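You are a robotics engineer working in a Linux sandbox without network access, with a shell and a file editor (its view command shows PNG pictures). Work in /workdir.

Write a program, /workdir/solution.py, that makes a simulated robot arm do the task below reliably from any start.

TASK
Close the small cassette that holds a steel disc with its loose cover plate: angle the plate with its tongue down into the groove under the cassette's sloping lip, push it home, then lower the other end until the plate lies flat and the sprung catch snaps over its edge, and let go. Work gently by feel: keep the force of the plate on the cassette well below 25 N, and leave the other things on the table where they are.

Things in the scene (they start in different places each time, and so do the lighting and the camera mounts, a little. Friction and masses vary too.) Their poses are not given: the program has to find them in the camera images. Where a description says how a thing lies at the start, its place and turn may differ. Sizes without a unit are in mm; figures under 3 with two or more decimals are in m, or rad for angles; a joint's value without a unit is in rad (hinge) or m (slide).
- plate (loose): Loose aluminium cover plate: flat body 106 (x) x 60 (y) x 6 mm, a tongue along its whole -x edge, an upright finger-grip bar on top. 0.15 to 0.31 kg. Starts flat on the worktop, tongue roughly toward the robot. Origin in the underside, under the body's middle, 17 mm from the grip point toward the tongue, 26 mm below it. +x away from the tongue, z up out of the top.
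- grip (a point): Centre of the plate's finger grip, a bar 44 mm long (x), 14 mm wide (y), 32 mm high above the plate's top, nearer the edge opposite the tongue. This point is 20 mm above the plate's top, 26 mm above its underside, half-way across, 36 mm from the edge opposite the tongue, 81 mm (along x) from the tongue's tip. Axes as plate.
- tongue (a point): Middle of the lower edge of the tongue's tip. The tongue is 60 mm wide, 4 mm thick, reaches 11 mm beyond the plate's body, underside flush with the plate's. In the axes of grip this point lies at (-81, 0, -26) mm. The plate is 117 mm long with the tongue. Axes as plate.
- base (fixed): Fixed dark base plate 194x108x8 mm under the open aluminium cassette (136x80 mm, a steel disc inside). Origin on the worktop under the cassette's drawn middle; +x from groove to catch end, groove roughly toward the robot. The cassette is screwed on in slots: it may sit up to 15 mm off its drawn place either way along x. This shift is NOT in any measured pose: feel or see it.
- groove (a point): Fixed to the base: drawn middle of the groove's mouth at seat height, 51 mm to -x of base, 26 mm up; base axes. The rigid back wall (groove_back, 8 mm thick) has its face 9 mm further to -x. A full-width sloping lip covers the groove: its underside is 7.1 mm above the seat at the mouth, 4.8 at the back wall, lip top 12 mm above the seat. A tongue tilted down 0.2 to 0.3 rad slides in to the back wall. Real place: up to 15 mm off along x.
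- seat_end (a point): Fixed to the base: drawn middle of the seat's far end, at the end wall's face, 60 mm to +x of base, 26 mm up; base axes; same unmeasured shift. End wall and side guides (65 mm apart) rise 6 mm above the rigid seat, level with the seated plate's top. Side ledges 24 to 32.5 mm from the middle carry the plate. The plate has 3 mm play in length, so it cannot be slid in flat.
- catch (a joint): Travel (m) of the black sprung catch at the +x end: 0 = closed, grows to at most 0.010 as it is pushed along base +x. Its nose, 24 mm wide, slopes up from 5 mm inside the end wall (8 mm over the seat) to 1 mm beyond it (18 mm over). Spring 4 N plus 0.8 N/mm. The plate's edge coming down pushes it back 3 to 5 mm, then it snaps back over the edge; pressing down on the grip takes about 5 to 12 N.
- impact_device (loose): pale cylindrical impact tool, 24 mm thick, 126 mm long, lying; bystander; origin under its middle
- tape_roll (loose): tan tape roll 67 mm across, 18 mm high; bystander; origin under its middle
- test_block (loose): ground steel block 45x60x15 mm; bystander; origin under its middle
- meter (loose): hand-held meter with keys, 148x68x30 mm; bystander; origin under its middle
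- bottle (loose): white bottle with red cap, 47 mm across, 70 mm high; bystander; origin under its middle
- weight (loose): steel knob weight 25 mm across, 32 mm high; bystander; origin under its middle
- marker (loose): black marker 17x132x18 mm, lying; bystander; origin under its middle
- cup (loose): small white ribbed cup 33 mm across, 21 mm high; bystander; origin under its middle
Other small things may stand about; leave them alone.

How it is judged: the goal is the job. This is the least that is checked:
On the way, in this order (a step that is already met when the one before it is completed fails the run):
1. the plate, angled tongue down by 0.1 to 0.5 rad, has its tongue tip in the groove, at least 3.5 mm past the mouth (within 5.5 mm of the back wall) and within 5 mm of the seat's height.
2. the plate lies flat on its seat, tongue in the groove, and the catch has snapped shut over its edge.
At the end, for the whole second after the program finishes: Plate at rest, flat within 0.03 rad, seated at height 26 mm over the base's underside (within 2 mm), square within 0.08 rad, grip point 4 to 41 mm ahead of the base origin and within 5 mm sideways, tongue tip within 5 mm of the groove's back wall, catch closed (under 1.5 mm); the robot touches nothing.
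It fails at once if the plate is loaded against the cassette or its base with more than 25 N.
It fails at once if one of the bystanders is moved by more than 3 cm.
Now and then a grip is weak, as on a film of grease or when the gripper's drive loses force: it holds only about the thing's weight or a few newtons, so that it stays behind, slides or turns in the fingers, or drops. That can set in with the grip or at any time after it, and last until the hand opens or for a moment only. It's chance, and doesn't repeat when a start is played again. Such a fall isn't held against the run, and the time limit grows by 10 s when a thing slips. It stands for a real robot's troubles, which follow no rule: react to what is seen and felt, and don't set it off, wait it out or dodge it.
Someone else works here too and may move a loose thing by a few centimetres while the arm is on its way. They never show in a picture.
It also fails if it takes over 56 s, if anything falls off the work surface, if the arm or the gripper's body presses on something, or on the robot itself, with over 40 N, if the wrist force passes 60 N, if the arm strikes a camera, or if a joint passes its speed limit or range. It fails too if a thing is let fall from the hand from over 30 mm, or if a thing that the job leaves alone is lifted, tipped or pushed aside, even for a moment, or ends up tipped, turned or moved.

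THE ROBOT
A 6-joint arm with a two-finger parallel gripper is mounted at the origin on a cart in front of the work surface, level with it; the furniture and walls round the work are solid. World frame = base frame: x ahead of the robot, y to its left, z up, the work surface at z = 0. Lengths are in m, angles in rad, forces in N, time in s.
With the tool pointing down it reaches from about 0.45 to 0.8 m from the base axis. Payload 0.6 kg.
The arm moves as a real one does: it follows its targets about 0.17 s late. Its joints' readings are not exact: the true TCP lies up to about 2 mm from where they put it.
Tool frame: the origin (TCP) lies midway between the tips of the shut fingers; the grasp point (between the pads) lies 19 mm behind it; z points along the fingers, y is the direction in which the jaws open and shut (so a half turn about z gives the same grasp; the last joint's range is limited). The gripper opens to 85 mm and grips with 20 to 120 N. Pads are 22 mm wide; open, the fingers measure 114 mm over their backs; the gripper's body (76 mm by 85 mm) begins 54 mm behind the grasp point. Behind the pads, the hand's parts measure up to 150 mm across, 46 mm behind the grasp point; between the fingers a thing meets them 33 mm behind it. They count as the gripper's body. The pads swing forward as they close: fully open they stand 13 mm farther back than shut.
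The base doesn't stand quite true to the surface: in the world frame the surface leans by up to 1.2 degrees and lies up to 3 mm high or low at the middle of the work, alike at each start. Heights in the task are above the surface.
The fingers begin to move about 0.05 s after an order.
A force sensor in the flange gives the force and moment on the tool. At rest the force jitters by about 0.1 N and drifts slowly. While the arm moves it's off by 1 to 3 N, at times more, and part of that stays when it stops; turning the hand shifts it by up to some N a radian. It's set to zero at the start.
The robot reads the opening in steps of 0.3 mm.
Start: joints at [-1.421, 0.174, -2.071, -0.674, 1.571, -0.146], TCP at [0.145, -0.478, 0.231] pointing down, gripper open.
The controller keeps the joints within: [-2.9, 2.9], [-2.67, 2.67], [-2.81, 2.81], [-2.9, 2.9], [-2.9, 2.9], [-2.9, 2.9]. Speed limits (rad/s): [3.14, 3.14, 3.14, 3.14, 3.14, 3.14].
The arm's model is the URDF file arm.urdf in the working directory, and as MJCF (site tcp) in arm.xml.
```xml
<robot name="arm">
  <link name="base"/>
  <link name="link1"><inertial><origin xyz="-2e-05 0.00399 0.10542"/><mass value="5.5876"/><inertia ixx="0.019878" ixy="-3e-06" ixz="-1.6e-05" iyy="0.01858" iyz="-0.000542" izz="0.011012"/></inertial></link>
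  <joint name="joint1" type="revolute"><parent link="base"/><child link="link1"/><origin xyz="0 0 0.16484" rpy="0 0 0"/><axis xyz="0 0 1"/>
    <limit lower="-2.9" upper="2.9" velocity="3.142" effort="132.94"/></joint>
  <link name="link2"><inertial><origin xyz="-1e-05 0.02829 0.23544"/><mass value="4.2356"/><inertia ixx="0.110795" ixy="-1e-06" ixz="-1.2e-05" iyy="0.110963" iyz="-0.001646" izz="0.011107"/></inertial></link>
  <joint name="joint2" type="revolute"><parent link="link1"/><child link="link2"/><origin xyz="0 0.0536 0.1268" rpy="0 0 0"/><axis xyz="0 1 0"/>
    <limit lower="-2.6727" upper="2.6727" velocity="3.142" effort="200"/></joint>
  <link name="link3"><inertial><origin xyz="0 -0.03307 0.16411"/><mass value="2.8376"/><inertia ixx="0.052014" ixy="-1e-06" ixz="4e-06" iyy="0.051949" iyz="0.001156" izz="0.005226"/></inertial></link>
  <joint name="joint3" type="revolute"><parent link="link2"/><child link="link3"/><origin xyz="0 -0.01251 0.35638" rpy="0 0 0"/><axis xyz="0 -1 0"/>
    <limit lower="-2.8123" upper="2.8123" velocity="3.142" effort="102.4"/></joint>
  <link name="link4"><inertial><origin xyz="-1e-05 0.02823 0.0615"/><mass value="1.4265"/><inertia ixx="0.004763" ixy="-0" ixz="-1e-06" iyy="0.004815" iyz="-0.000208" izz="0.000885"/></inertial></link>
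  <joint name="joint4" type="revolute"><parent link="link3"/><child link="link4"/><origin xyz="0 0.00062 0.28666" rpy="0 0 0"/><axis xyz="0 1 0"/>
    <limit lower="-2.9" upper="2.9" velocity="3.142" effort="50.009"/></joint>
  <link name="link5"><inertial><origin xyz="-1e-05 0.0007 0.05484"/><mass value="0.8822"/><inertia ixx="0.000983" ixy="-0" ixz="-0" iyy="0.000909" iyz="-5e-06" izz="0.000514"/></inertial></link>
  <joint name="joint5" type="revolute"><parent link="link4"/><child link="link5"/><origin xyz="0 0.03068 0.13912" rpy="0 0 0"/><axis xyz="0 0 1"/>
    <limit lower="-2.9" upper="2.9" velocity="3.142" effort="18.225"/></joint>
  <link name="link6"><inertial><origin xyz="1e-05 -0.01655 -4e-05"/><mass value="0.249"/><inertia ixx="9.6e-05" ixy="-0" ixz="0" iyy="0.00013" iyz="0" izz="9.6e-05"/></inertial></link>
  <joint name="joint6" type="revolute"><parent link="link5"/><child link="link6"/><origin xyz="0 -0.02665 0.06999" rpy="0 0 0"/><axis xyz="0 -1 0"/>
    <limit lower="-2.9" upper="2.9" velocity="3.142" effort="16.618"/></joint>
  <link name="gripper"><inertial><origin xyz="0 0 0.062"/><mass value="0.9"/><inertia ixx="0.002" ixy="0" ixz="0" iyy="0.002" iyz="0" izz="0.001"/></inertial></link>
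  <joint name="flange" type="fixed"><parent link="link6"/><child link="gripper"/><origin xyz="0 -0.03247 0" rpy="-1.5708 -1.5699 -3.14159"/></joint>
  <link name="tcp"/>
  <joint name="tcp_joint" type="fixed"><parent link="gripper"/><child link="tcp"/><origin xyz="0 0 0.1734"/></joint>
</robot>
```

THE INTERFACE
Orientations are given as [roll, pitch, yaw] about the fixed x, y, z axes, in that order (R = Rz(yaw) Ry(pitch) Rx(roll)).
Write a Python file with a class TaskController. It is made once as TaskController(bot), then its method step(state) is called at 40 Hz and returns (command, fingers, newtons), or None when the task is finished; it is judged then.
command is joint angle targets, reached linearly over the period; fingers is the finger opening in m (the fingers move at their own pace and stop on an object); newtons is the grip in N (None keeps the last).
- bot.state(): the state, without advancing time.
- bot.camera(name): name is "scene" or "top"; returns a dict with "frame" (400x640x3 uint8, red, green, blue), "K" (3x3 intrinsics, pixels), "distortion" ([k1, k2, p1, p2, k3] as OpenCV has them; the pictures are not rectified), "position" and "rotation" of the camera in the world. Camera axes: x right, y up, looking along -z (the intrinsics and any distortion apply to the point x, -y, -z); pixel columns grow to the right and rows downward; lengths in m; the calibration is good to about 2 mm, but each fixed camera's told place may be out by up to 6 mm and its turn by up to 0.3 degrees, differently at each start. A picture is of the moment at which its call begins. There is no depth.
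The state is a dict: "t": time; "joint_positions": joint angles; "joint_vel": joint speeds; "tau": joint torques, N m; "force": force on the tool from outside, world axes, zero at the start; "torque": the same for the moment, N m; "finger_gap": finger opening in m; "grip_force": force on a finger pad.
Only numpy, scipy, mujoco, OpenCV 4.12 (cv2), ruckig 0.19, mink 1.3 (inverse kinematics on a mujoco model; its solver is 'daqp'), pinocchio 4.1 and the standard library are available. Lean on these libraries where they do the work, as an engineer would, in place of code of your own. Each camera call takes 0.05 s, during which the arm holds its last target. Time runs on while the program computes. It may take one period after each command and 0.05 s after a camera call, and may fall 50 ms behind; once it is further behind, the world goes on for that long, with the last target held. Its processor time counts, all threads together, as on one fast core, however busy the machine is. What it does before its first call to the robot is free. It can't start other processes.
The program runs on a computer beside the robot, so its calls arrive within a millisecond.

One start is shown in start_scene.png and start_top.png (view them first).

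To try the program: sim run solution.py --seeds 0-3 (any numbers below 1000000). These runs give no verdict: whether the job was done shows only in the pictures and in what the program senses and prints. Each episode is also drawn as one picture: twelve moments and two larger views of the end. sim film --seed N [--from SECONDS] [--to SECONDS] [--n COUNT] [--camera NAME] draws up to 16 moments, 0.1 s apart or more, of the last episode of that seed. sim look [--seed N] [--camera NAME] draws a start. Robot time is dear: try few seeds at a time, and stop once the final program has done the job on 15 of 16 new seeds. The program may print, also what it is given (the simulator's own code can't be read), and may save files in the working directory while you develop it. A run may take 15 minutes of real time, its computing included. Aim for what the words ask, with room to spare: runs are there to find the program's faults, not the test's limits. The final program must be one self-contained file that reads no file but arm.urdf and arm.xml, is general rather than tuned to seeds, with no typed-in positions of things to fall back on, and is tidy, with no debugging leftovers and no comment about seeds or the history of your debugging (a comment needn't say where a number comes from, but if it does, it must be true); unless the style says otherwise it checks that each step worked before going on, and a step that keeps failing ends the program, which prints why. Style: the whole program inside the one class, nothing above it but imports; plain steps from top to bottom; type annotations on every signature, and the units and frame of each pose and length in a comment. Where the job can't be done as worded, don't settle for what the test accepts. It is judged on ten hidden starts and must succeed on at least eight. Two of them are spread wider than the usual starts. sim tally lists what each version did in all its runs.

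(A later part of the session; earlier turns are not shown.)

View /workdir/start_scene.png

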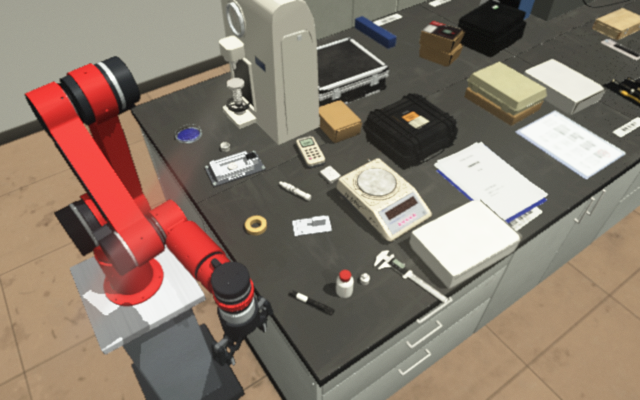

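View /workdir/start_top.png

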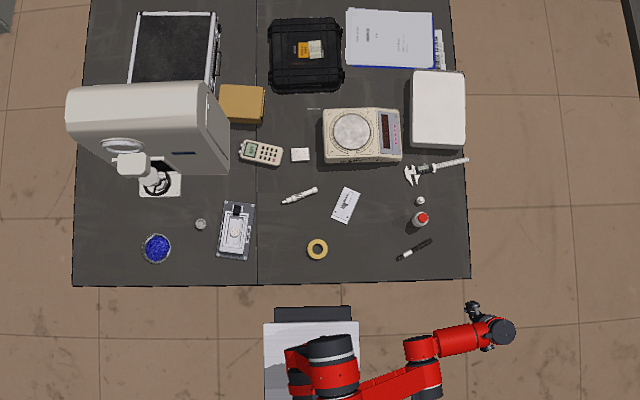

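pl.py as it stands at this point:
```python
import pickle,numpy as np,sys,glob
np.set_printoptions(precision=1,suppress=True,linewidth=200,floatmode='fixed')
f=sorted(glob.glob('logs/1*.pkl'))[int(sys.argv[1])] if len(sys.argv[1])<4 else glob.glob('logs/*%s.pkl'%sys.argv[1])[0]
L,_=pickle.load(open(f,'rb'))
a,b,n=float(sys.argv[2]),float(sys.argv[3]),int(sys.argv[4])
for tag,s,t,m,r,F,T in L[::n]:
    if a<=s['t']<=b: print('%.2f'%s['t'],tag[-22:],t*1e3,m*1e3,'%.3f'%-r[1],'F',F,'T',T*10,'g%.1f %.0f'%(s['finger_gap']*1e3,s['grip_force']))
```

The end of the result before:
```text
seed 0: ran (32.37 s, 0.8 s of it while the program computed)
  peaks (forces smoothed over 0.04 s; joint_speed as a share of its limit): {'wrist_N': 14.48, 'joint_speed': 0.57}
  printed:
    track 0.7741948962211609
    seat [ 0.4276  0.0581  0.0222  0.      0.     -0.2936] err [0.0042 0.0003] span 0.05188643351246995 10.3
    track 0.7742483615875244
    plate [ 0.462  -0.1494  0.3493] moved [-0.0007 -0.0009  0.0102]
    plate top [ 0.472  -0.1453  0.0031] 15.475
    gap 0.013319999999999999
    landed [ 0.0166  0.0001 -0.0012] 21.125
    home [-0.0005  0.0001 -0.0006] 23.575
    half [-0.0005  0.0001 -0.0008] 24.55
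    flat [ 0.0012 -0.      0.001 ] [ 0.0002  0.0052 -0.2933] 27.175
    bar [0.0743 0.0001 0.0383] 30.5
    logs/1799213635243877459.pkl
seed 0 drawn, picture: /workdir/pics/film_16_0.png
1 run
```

```bash
cd /workdir; python3 pl.py -1 14.5 20.5 8; python3 pl.py -1 20.8 28 3;  python3 pl.py -1 30 31 3; sim film --seed 0 --from 21 --to 32 --n 4
```

View /workdir/pics/film_16_0.png

```text
14.55 pick_up/touch [ 101.0 -181.9  -10.6] [ 101.1 -181.9   -7.7] 0.000 F [-0.3 -0.4  0.0] T [-2.1  2.0  0.8] g36.1 0
14.75 pick_up/touch [ 101.0 -181.9  -13.6] [ 101.1 -181.9  -10.8] 0.000 F [-0.2 -0.6 -0.1] T [-2.1  1.9  0.7] g36.1 0
14.95 pick_up/touch [ 101.0 -181.9  -16.6] [ 101.1 -181.8  -13.9] 0.000 F [-0.2 -0.4 -0.3] T [-2.2  2.0  0.7] g36.1 0
15.15 pick_up/touch [ 101.0 -181.9  -19.6] [ 101.1 -181.8  -16.9] 0.000 F [-0.9 -0.5 -0.1] T [-2.2  2.1  0.8] g36.1 0
15.35 pick_up/touch/wait [ 101.4 -181.9  -16.1] [ 101.8 -182.0  -19.1] 0.002 F [-1.3 -0.5  4.8] T [-2.6  4.5  0.6] g36.1 2
15.55 pick_up/move [ 101.4 -181.9  -15.3] [ 101.7 -181.9  -17.5] 0.001 F [ 0.0 -1.1 -0.7] T [-2.3  2.0  0.7] g36.1 0
15.75 pick_up/wait [ 101.4 -181.9  -15.1] [ 101.6 -181.9  -15.6] 0.001 F [ 0.6 -0.2 -0.8] T [-2.1  1.8  0.6] g26.3 0
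15.95 pick_up/wait [ 101.4 -181.9  -15.1] [ 101.5 -181.9  -15.2] 0.001 F [ 0.0  0.5 -0.1] T [-2.2  0.6  0.7] g13.3 44
16.15 pick_up/wait [ 101.4 -181.9  -15.1] [ 101.4 -181.9  -15.2] 0.001 F [ 0.1 -0.1 -1.4] T [-2.4  0.6  0.7] g13.3 44
16.35 carry/move [  42.6 -226.9  -18.7] [  42.5 -226.8  -24.2] 0.001 F [ 0.1 -0.1 -1.7] T [-2.3  0.7  0.7] g13.3 44
16.55 carry/move [  42.6 -226.9   18.3] [  40.7 -226.6  -14.5] -0.003 F [-0.7  0.1 -4.6] T [-2.1  1.8  0.7] g13.3 44
16.75 carry/move [  42.6 -226.9   48.8] [  42.4 -226.8   21.8] -0.000 F [-0.5 -0.2 -2.7] T [-2.2  1.8  0.7] g13.3 44
16.95 carry/move [  42.6 -226.2   50.8] [  42.4 -226.8   46.6] 0.002 F [ 0.0 -0.8 -2.7] T [-2.2  1.9  0.8] g13.3 44
17.15 carry/move [  39.6 -200.9   50.7] [  41.3 -223.6   49.7] 0.003 F [-0.4 -1.4 -3.1] T [-3.2  1.7  0.7] g13.3 44
17.35 carry/move [  32.0 -136.0   50.5] [  39.0 -193.3   51.1] 0.039 F [ 0.3 -1.2 -3.9] T [-3.3  2.1  0.6] g13.3 44
17.55 carry/move [ 22.8 -57.8  50.2] [  32.2 -128.2   50.8] 0.110 F [ 0.1  1.9 -5.3] T [-2.7  3.0  0.4] g13.3 44
17.75 carry/move [17.2 -9.9 50.0] [ 23.4 -55.8  50.1] 0.186 F [ 0.1  3.1 -4.4] T [-0.8  4.4  0.2] g13.3 44
17.95 carry/move [16.0  0.0 50.0] [ 17.6 -12.0  49.9] 0.234 F [-0.2  5.2 -3.5] T [-0.2  5.0  0.3] g13.3 44
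18.15 land_tongue/move [16.0  0.0 39.3] [16.7 -1.3 49.8] 0.249 F [ 0.9  3.3 -3.9] T [-0.9  4.8 -0.0] g13.3 44
18.35 land_tongue/move [16.0  0.0 25.1] [15.9 -0.6 36.1] 0.248 F [ 1.0  3.5 -4.0] T [-0.9  4.9  0.0] g13.3 44
18.55 land_tongue/touch/wait [16.0  0.0 25.0] [15.7 -0.4 25.9] 0.248 F [ 0.8  3.7 -3.9] T [-0.9  5.0  0.1] g13.3 44
18.75 land_tongue/touch [16.0  0.0 23.0] [16.2 -0.0 25.4] 0.251 F [-0.0 -0.2 -0.1] T [-0.9  5.1  0.1] g13.3 44
18.95 land_tongue/touch [16.0  0.0 19.0] [16.2  0.0 22.7] 0.250 F [ 0.4 -0.0 -0.3] T [-1.1  4.9  0.0] g13.3 44
19.15 land_tongue/touch [16.0  0.0 15.0] [16.0  0.0 18.6] 0.250 F [ 0.5 -0.2  0.0] T [-0.9  4.9  0.0] g13.3 44
19.35 land_tongue/touch [16.0  0.0 11.0] [16.1  0.0 14.6] 0.250 F [-0.0 -0.5 -0.6] T [-1.1  5.2  0.1] g13.3 44
19.55 land_tongue/touch [16.0  0.0  7.0] [16.1  0.0 10.6] 0.250 F [ 0.3 -0.1 -0.3] T [-0.8  4.8  0.0] g13.3 44
19.75 land_tongue/touch [16.0  0.0  5.6] [15.9 -0.0  7.2] 0.250 F [-0.0 -0.3 -0.0] T [-0.9  5.0  0.1] g13.3 44
19.95 land_tongue/touch [16.0  0.0  4.2] [16.1  0.0  5.6] 0.250 F [-0.0 -0.5  0.3] T [-1.0  5.1  0.0] g13.3 44
20.15 land_tongue/touch [16.0  0.0  2.8] [16.1  0.0  4.1] 0.250 F [ 0.6 -0.2  0.4] T [-0.9  5.0  0.0] g13.3 44
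20.35 land_tongue/touch [16.0  0.0  1.4] [16.0  0.0  2.7] 0.250 F [ 0.2 -0.2  0.0] T [-1.0  5.0  0.0] g13.3 44
20.82 land_tongue/touch [16.0  0.0 -1.9] [16.0  0.0 -0.7] 0.250 F [ 0.1 -0.5  0.3] T [-1.0  4.8  0.1] g13.3 44
20.90 land_tongue/touch [16.0  0.0 -2.5] [16.2  0.0 -1.0] 0.251 F [-0.0 -0.2  1.6] T [-1.5  5.9 -0.0] g13.3 44
20.98 land_tongue/touch/wait [16.6  0.1 -1.2] [16.6  0.1 -1.2] 0.252 F [-0.3 -0.2  3.4] T [-1.7  6.8 -0.1] g13.3 44
21.05 land_tongue/touch/wait [16.6  0.1 -1.2] [16.8  0.1 -1.3] 0.253 F [-0.7 -0.2  5.4] T [-2.2  7.6 -0.1] g13.3 44
21.12 push_home/comply [16.4  0.1 -1.1] [16.8  0.1 -1.3] 0.253 F [-0.4 -0.3  4.9] T [-2.2  6.7 -0.0] g13.3 44
21.20 push_home/comply [15.8  0.1 -1.1] [16.8  0.1 -1.3] 0.253 F [-0.4  0.1  5.0] T [-2.2  6.7  0.0] g13.3 44
21.27 push_home/comply [15.2  0.1 -1.0] [16.8  0.1 -1.3] 0.253 F [-0.2 -0.1  5.1] T [-2.4  6.4  0.0] g13.3 44
21.35 push_home/comply [14.6  0.1 -0.9] [16.6  0.2 -1.2] 0.253 F [ 0.9 -0.3  4.1] T [-1.8  4.1  0.2] g13.3 44
21.43 push_home/comply [14.0  0.1 -0.9] [15.8  0.2 -1.2] 0.253 F [1.0 0.6 3.7] T [-1.5  4.4  0.1] g13.3 44
21.50 push_home/comply [13.4  0.1 -0.9] [15.0  0.1 -1.1] 0.252 F [0.6 0.1 3.1] T [-1.6  4.4  0.1] g13.3 44
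21.57 push_home/comply [12.8  0.1 -0.8] [14.2  0.1 -1.1] 0.252 F [0.9 0.3 2.8] T [-1.6  4.5  0.1] g13.3 44
21.65 push_home/comply [12.2  0.1 -0.8] [13.5  0.1 -1.1] 0.252 F [0.7 0.5 2.6] T [-1.5  4.5  0.1] g13.3 44
21.73 push_home/comply [11.6  0.1 -0.8] [12.9  0.1 -1.1] 0.251 F [0.9 0.0 2.5] T [-1.6  4.6  0.1] g13.3 44
21.80 push_home/comply [11.0  0.1 -0.9] [12.2  0.1 -1.0] 0.251 F [0.9 0.2 1.8] T [-1.4  4.6  0.1] g13.3 44
21.88 push_home/comply [10.4  0.1 -0.9] [11.6  0.1 -0.9] 0.251 F [ 0.7 -0.5  0.8] T [-1.3  4.7  0.0] g13.3 44
21.95 push_home/comply [ 9.8  0.1 -0.9] [11.0  0.1 -0.9] 0.251 F [ 0.4 -0.2  0.7] T [-1.2  5.0  0.2] g13.3 44
22.02 push_home/comply [ 9.2  0.1 -1.0] [10.4  0.2 -0.8] 0.252 F [0.5 0.0 0.1] T [-1.1  5.0 -0.0] g13.3 44
22.10 push_home/comply [ 8.6  0.1 -1.1] [ 9.9  0.2 -0.8] 0.252 F [ 0.3 -0.2  0.5] T [-1.0  4.9  0.0] g13.3 44
22.18 push_home/comply [ 8.0  0.1 -1.1] [ 9.4  0.2 -0.8] 0.252 F [ 0.3 -0.3  0.4] T [-1.2  4.9  0.0] g13.3 44
22.25 push_home/comply [ 7.4  0.1 -1.2] [ 8.9  0.2 -0.9] 0.252 F [ 0.2 -0.3  0.3] T [-1.2  5.0  0.0] g13.3 44
22.32 push_home/comply [ 6.8  0.1 -1.3] [ 8.4  0.2 -0.9] 0.253 F [0.6 0.1 0.7] T [-1.3  4.8  0.1] g13.3 44
22.40 push_home/comply [ 6.2  0.1 -1.3] [ 7.9  0.2 -0.9] 0.253 F [0.4 0.2 1.3] T [-1.3  4.8  0.0] g13.3 44
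22.48 push_home/comply [ 5.6  0.1 -1.3] [ 7.3  0.2 -1.0] 0.253 F [1.2 0.2 1.5] T [-1.2  4.7  0.0] g13.3 44
22.55 push_home/comply [ 5.0  0.1 -1.4] [ 6.7  0.2 -1.0] 0.253 F [ 0.7 -0.2  1.4] T [-1.5  4.6  0.1] g13.3 44
22.62 push_home/comply [ 4.4  0.1 -1.4] [ 6.1  0.2 -1.0] 0.253 F [ 1.0 -0.4  2.1] T [-1.5  4.5  0.0] g13.3 44
22.70 push_home/comply [ 3.8  0.1 -1.4] [ 5.6  0.2 -1.1] 0.253 F [0.9 0.1 2.2] T [-1.7  4.5  0.1] g13.3 44
22.77 push_home/comply [ 3.2  0.1 -1.4] [ 5.0  0.2 -1.1] 0.253 F [ 1.1 -0.2  2.4] T [-1.6  4.4  0.1] g13.3 44
22.85 push_home/comply [ 2.6  0.1 -1.4] [ 4.3  0.2 -1.1] 0.253 F [1.1 0.4 2.9] T [-1.6  4.4  0.1] g13.3 44
22.93 push_home/comply [ 2.0  0.1 -1.4] [ 3.7  0.2 -1.1] 0.253 F [1.1 0.3 3.7] T [-1.6  4.4  0.1] g13.3 44
23.00 push_home/comply [ 1.4  0.1 -1.3] [ 3.1  0.2 -1.1] 0.253 F [ 1.0 -0.4  3.7] T [-1.8  4.3  0.0] g13.3 44
23.07 push_home/comply [ 0.8  0.1 -1.3] [ 2.5  0.2 -1.1] 0.253 F [ 1.4 -0.6  4.1] T [-1.9  4.3  0.1] g13.3 44
23.15 push_home/comply [ 0.2  0.1 -1.2] [ 1.8  0.2 -1.2] 0.253 F [1.1 0.0 3.5] T [-1.8  4.2  0.1] g13.3 44
23.23 push_home/comply [-0.4  0.1 -1.2] [ 1.2  0.2 -1.2] 0.253 F [0.3 0.3 3.8] T [-1.7  4.4  0.1] g13.3 44
23.30 push_home/comply [-1.0  0.1 -1.2] [ 0.5  0.2 -1.2] 0.253 F [1.0 0.2 3.9] T [-1.7  4.3  0.1] g13.3 44
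23.38 push_home/comply [-1.6  0.1 -1.1] [-0.1  0.1 -1.1] 0.252 F [1.2 0.3 3.4] T [-1.6  3.4  0.2] g13.3 44
23.45 push_home/comply [-2.2  0.1 -1.1] [-0.3  0.1 -1.0] 0.253 F [3.1 0.2 2.3] T [-0.8 -1.0  0.6] g13.3 44
23.52 push_home/comply [-2.8  0.2 -1.1] [-0.4  0.1 -0.8] 0.254 F [5.2 0.6 1.2] T [-0.3 -5.6  1.0] g13.3 44
23.60 lower/comply [-0.4  0.1 -0.7] [-0.5  0.1 -0.6] 0.256 F [7.7 0.7 0.0] T [  0.1 -10.6   1.2] g13.3 43
23.68 lower/comply [-0.1  0.1 -0.8] [-0.5  0.1 -0.6] 0.256 F [7.6 0.0 1.0] T [  0.5 -12.1   1.2] g13.3 44
23.75 lower/comply [ 0.0  0.1 -0.8] [-0.4  0.1 -0.8] 0.251 F [5.8 0.4 2.2] T [-0.7 -8.4  1.0] g13.3 44
23.82 lower/comply [ 0.2  0.2 -0.8] [-0.4  0.1 -1.0] 0.244 F [5.5 0.4 3.7] T [-1.3 -4.9  0.9] g13.3 44
23.90 lower/comply [ 0.3  0.2 -0.7] [-0.4  0.1 -1.0] 0.235 F [4.1 0.2 4.1] T [-1.9 -2.9  0.8] g13.3 44
23.98 lower/comply [ 0.4  0.2 -0.7] [-0.4  0.1 -1.1] 0.226 F [ 3.3 -0.6  4.4] T [-2.3 -1.2  0.8] g13.3 44
24.05 lower/comply [ 0.4  0.1 -0.6] [-0.4  0.2 -1.1] 0.216 F [2.6 0.0 4.2] T [-2.4  0.0  0.7] g13.3 44
24.12 lower/comply [ 0.4  0.1 -0.6] [-0.4  0.1 -1.1] 0.207 F [ 2.3 -0.2  4.6] T [-2.3  1.2  0.5] g13.3 44
24.20 lower/comply [ 0.4  0.1 -0.5] [-0.4  0.1 -1.0] 0.197 F [ 1.8 -0.3  5.1] T [-2.3  2.4  0.4] g13.3 44
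24.27 lower/comply [ 0.4  0.1 -0.4] [-0.4  0.1 -1.0] 0.188 F [ 1.3 -0.3  4.8] T [-2.2  3.2  0.3] g13.3 44
24.35 lower/comply [ 0.3  0.1 -0.3] [-0.5  0.1 -1.0] 0.179 F [ 1.0 -0.3  4.8] T [-2.2  3.8  0.3] g13.3 44
24.43 lower/comply [ 0.3  0.1 -0.3] [-0.5  0.1 -0.9] 0.170 F [ 0.4 -0.5  4.9] T [-2.1  4.2  0.2] g13.3 44
24.50 lower/comply [ 0.2  0.1 -0.2] [-0.5  0.1 -0.9] 0.161 F [-0.2 -0.5  3.8] T [-1.8  4.8  0.2] g13.3 44
24.57 lower/comply [ 0.2  0.1 -0.2] [-0.5  0.1 -0.8] 0.152 F [0.1 0.2 3.5] T [-1.5  4.8  0.1] g13.3 44
24.65 lower/comply [ 0.2  0.1 -0.2] [-0.5  0.1 -0.7] 0.143 F [-1.0 -0.1  3.4] T [-1.4  5.0  0.2] g13.3 44
24.73 lower/comply [ 0.2  0.1 -0.2] [-0.5  0.0 -0.7] 0.137 F [-1.6 -0.1  2.8] T [-1.4  5.2  0.2] g13.3 44
24.80 lower/comply [ 0.2  0.1 -0.2] [-0.5  0.0 -0.6] 0.132 F [-0.9  0.6  2.5] T [-1.2  4.9  0.3] g13.3 44
24.88 lower/comply [ 0.2  0.1 -0.2] [-0.4  0.0 -0.6] 0.127 F [-0.8 -0.0  2.2] T [-1.3  4.8  0.1] g13.3 44
24.95 lower/comply [ 0.2  0.1 -0.2] [-0.3  0.0 -0.6] 0.122 F [-0.2 -0.2  1.7] T [-1.3  4.4  0.3] g13.3 44
25.02 lower/comply [ 0.2  0.1 -0.2] [-0.2  0.0 -0.5] 0.118 F [-0.0 -0.2  1.4] T [-1.4  4.1  0.2] g13.3 44
25.10 lower/comply [ 0.2  0.1 -0.2] [-0.2 -0.0 -0.5] 0.114 F [-0.6 -0.5  1.5] T [-1.3  4.1  0.1] g13.3 44
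25.18 lower/comply [ 0.2  0.0 -0.2] [-0.3  0.1 -0.4] 0.109 F [-2.2 -0.5  3.0] T [-1.5  6.7  0.2] g13.3 44
25.25 lower/comply [ 0.2  0.0 -0.2] [-0.5  0.2 -0.4] 0.104 F [-3.7 -0.8  4.6] T [-1.6  9.7  0.1] g13.3 44
25.32 lower/comply [ 0.2  0.0 -0.2] [-0.6  0.3 -0.4] 0.100 F [-5.0  0.1  5.1] T [-1.1 10.6  0.4] g13.3 44
25.40 lower/comply [ 0.2  0.0 -0.2] [-0.5  0.2 -0.3] 0.095 F [-4.6 -0.4  5.2] T [-1.2 10.9  0.2] g13.3 44
25.48 lower/comply [ 0.2  0.0 -0.2] [-0.4  0.2 -0.3] 0.091 F [-5.1  0.3  5.2] T [-1.1 11.6  0.3] g13.3 44
25.55 lower/comply [ 0.2  0.0 -0.2] [-0.3  0.2 -0.3] 0.087 F [-5.5 -0.7  5.8] T [-1.1 12.2  0.2] g13.3 45
25.62 lower/comply [ 0.2 -0.0 -0.2] [-0.3  0.2 -0.3] 0.082 F [-5.7 -0.5  6.3] T [-1.2 12.3  0.3] g13.3 45
25.70 lower/comply [ 0.2 -0.0 -0.2] [-0.3  0.2 -0.3] 0.078 F [-6.1 -0.5  6.9] T [-1.1 12.5  0.4] g13.3 45
25.77 lower/comply [ 0.2 -0.0 -0.2] [-0.4  0.2 -0.3] 0.073 F [-6.2  0.2  7.1] T [-1.2 13.0  0.3] g13.3 45
25.85 lower/comply [ 0.2 -0.0 -0.2] [-1.1  0.1 -0.8] 0.066 F [-3.7  0.3  5.8] T [-0.6 11.8  0.7] g13.3 45
25.93 lower/comply [ 0.2 -0.0 -0.2] [-1.1  0.0 -0.7] 0.062 F [-5.6 -0.2  6.2] T [-1.8 16.6  0.3] g13.3 44
26.00 lower/comply [ 0.2 -0.0 -0.2] [-1.1  0.0 -0.7] 0.058 F [-5.7  0.1  6.4] T [-1.7 16.6  0.3] g13.3 44
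26.07 lower/comply [ 0.2 -0.0 -0.2] [-1.1  0.0 -0.7] 0.053 F [-5.5  0.0  6.5] T [-1.7 16.7  0.2] g13.3 44
26.15 lower/comply [ 0.2 -0.0 -0.2] [-1.1  0.0 -0.7] 0.049 F [-5.7 -0.4  6.4] T [-1.9 16.8  0.3] g13.3 44
26.23 lower/comply [ 0.2 -0.0 -0.2] [-1.1  0.0 -0.7] 0.044 F [-6.0 -0.1  6.7] T [-2.0 17.0  0.5] g13.3 44
26.30 lower/comply [ 0.2 -0.0 -0.2] [-1.1  0.0 -0.7] 0.040 F [-5.9  0.1  6.1] T [-1.9 17.1  0.3] g13.3 44
26.38 lower/comply [ 0.2 -0.0 -0.2] [-1.1  0.0 -0.7] 0.035 F [-5.7 -0.2  7.0] T [-2.1 17.2  0.3] g13.3 45
26.45 lower/comply [ 0.2 -0.1 -0.2] [-1.1  0.0 -0.6] 0.031 F [-6.1 -0.3  7.0] T [-2.0 17.4  0.3] g13.3 45
26.52 lower/comply [ 0.2 -0.0 -0.2] [-1.1 -0.2 -0.9] 0.025 F [-3.5  0.8  2.2] T [-0.7 13.3  0.4] g13.3 44
26.60 lower/comply [ 0.2 -0.0 -0.2] [-0.7 -0.3 -0.8] 0.022 F [-3.3 -0.3  2.7] T [-1.7 11.6  0.3] g13.3 44
26.68 lower/comply [ 0.2 -0.1 -0.2] [ 0.0 -0.5 -0.6] 0.019 F [-1.0 -0.1  0.3] T [-1.7  6.1  0.3] g13.3 44
26.75 lower/comply [ 0.2 -0.1 -0.2] [ 0.4 -0.4 -0.4] 0.016 F [-0.4 -0.5  0.1] T [-1.5  3.7  0.4] g13.3 44
26.82 lower/comply [ 0.2 -0.1 -0.2] [ 0.7 -0.3 -0.1] 0.012 F [-0.5 -0.7  0.6] T [-1.2  2.1  0.3] g13.3 44
26.90 lower/comply [ 0.2 -0.1 -0.2] [ 0.9 -0.1  0.1] 0.008 F [-0.5 -0.7  1.2] T [-1.0  1.7  0.4] g13.3 44
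26.98 lower/comply [ 0.2 -0.1 -0.2] [ 0.9 -0.1  0.2] 0.004 F [-1.1 -0.4  3.1] T [-1.7  1.7  0.3] g13.3 44
27.05 lower/comply [ 0.2 -0.1 -0.2] [ 1.2 -0.1  0.5] 0.001 F [-2.6 -0.5  6.0] T [-2.6  3.9  0.6] g13.3 44
27.12 lower/comply [ 0.2 -0.1 -0.2] [ 1.2 -0.0  0.8] -0.003 F [-5.9 -1.1 10.9] T [-5.3  9.6  0.9] g13.3 45
27.20 let_go/wait [ 1.2 -0.0  1.0] [ 1.2 -0.0  1.1] -0.006 F [-9.9 -2.0 16.3] T [-7.5 15.1  1.2] g13.3 46
27.27 let_go/wait [ 1.2 -0.0  1.0] [1.5 0.2 0.8] -0.009 F [ 1.3 -0.1  3.4] T [-1.0  0.9  0.5] g19.2 0
27.35 let_go/wait [ 1.2 -0.0  1.0] [1.6 0.4 1.1] -0.007 F [-0.0  0.2  3.4] T [-0.6  1.7  0.4] g30.5 0
27.43 let_go/wait [ 1.2 -0.0  1.0] [2.3 0.1 1.6] -0.004 F [-0.1 -0.2  4.2] T [-1.1  1.5  0.4] g35.8 0
27.50 let_go/wait [ 1.2 -0.0  1.0] [1.9 0.2 1.4] -0.005 F [-0.5  0.5  3.9] T [-0.7  2.0  0.4] g36.1 0
27.57 let_go/move [75.2 -0.0  9.6] [75.9 -0.2 10.1] -0.004 F [-0.3 -0.0  4.0] T [-1.0  1.8  0.3] g36.1 0
27.65 let_go/move [75.2 -0.0 11.3] [75.8 -0.0 10.1] -0.004 F [-0.3  0.1  3.9] T [-0.7  1.8  0.3] g36.1 0
27.73 let_go/move [75.0 -0.0 17.8] [75.6 -0.3 10.0] -0.005 F [-0.3 -0.1  3.5] T [-1.0  1.7  0.4] g36.1 0
27.80 let_go/move [74.7 -0.0 29.1] [74.7 -0.4 11.2] -0.007 F [-0.3  0.2  3.0] T [-1.0  1.8  0.4] g36.1 0
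27.88 let_go/move [74.4 -0.0 41.2] [74.1 -0.5 16.4] -0.008 F [-0.4 -0.8  2.7] T [-0.9  1.8  0.4] g36.1 0
27.95 let_go/move [74.1 -0.0 50.1] [74.5 -0.3 25.8] -0.005 F [ 0.1 -1.0  3.6] T [-1.1  1.7  0.4] g36.1 0
30.05 press/touch [74.0 -0.0 39.0] [74.0  0.0 40.8] 0.000 F [-0.2  0.4  0.4] T [-0.8  1.7  0.3] g0.0 0
30.12 press/touch [74.0 -0.0 38.2] [74.0  0.0 40.1] 0.000 F [-0.6  0.3  0.9] T [-0.7  1.8  0.4] g0.0 0
30.20 press/touch [74.0 -0.0 37.5] [74.0  0.0 39.3] 0.000 F [-0.4  0.1  0.4] T [-0.8  1.9  0.3] g0.0 0
30.27 press/touch [74.0 -0.0 36.7] [74.0  0.0 38.6] 0.000 F [-0.2  0.2  0.9] T [-0.8  1.7  0.3] g0.0 0
30.35 press/touch/wait [74.3  0.1 41.3] [74.3  0.1 38.3] 0.001 F [-5.0 -0.9  8.1] T [-3.5 12.0  0.3] g0.0 4
30.43 press/touch/wait [74.3  0.1 41.3] [74.3  0.1 38.3] 0.002 F [-5.1 -1.0  7.9] T [-3.8 11.9  0.3] g0.0 4
30.50 move [74.3  0.1 41.3] [74.0 -0.1 38.6] 0.000 F [0.1 0.2 0.2] T [-0.9  1.5  0.3] g0.0 0
30.57 move [74.3  0.1 42.9] [73.9  0.1 39.6] 0.000 F [-0.1 -0.4  0.2] T [-0.8  1.8  0.4] g0.0 0
30.65 move [74.3  0.1 49.5] [73.9 -0.1 40.5] 0.000 F [-0.2  0.2  0.1] T [-0.9  1.6  0.4] g0.0 0
30.73 move [74.3  0.1 61.1] [73.2 -0.2 42.2] -0.002 F [-0.9  0.2 -0.8] T [-0.8  1.8  0.3] g0.0 0
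30.80 move [74.3  0.1 74.3] [72.7 -0.3 47.6] -0.004 F [-0.8  0.0 -1.2] T [-1.1  1.8  0.4] g0.0 0
30.88 move [74.3  0.1 85.0] [72.9 -0.3 57.1] -0.003 F [-1.0 -0.1 -0.4] T [-1.1  1.8  0.3] g0.0 0
30.95 move [74.3  0.1 90.3] [73.6 -0.0 68.8] -0.001 F [-0.7 -0.3  1.3] T [-0.9  1.7  0.4] g0.0 0
picture: /workdir/pics/part_0_0.png
```

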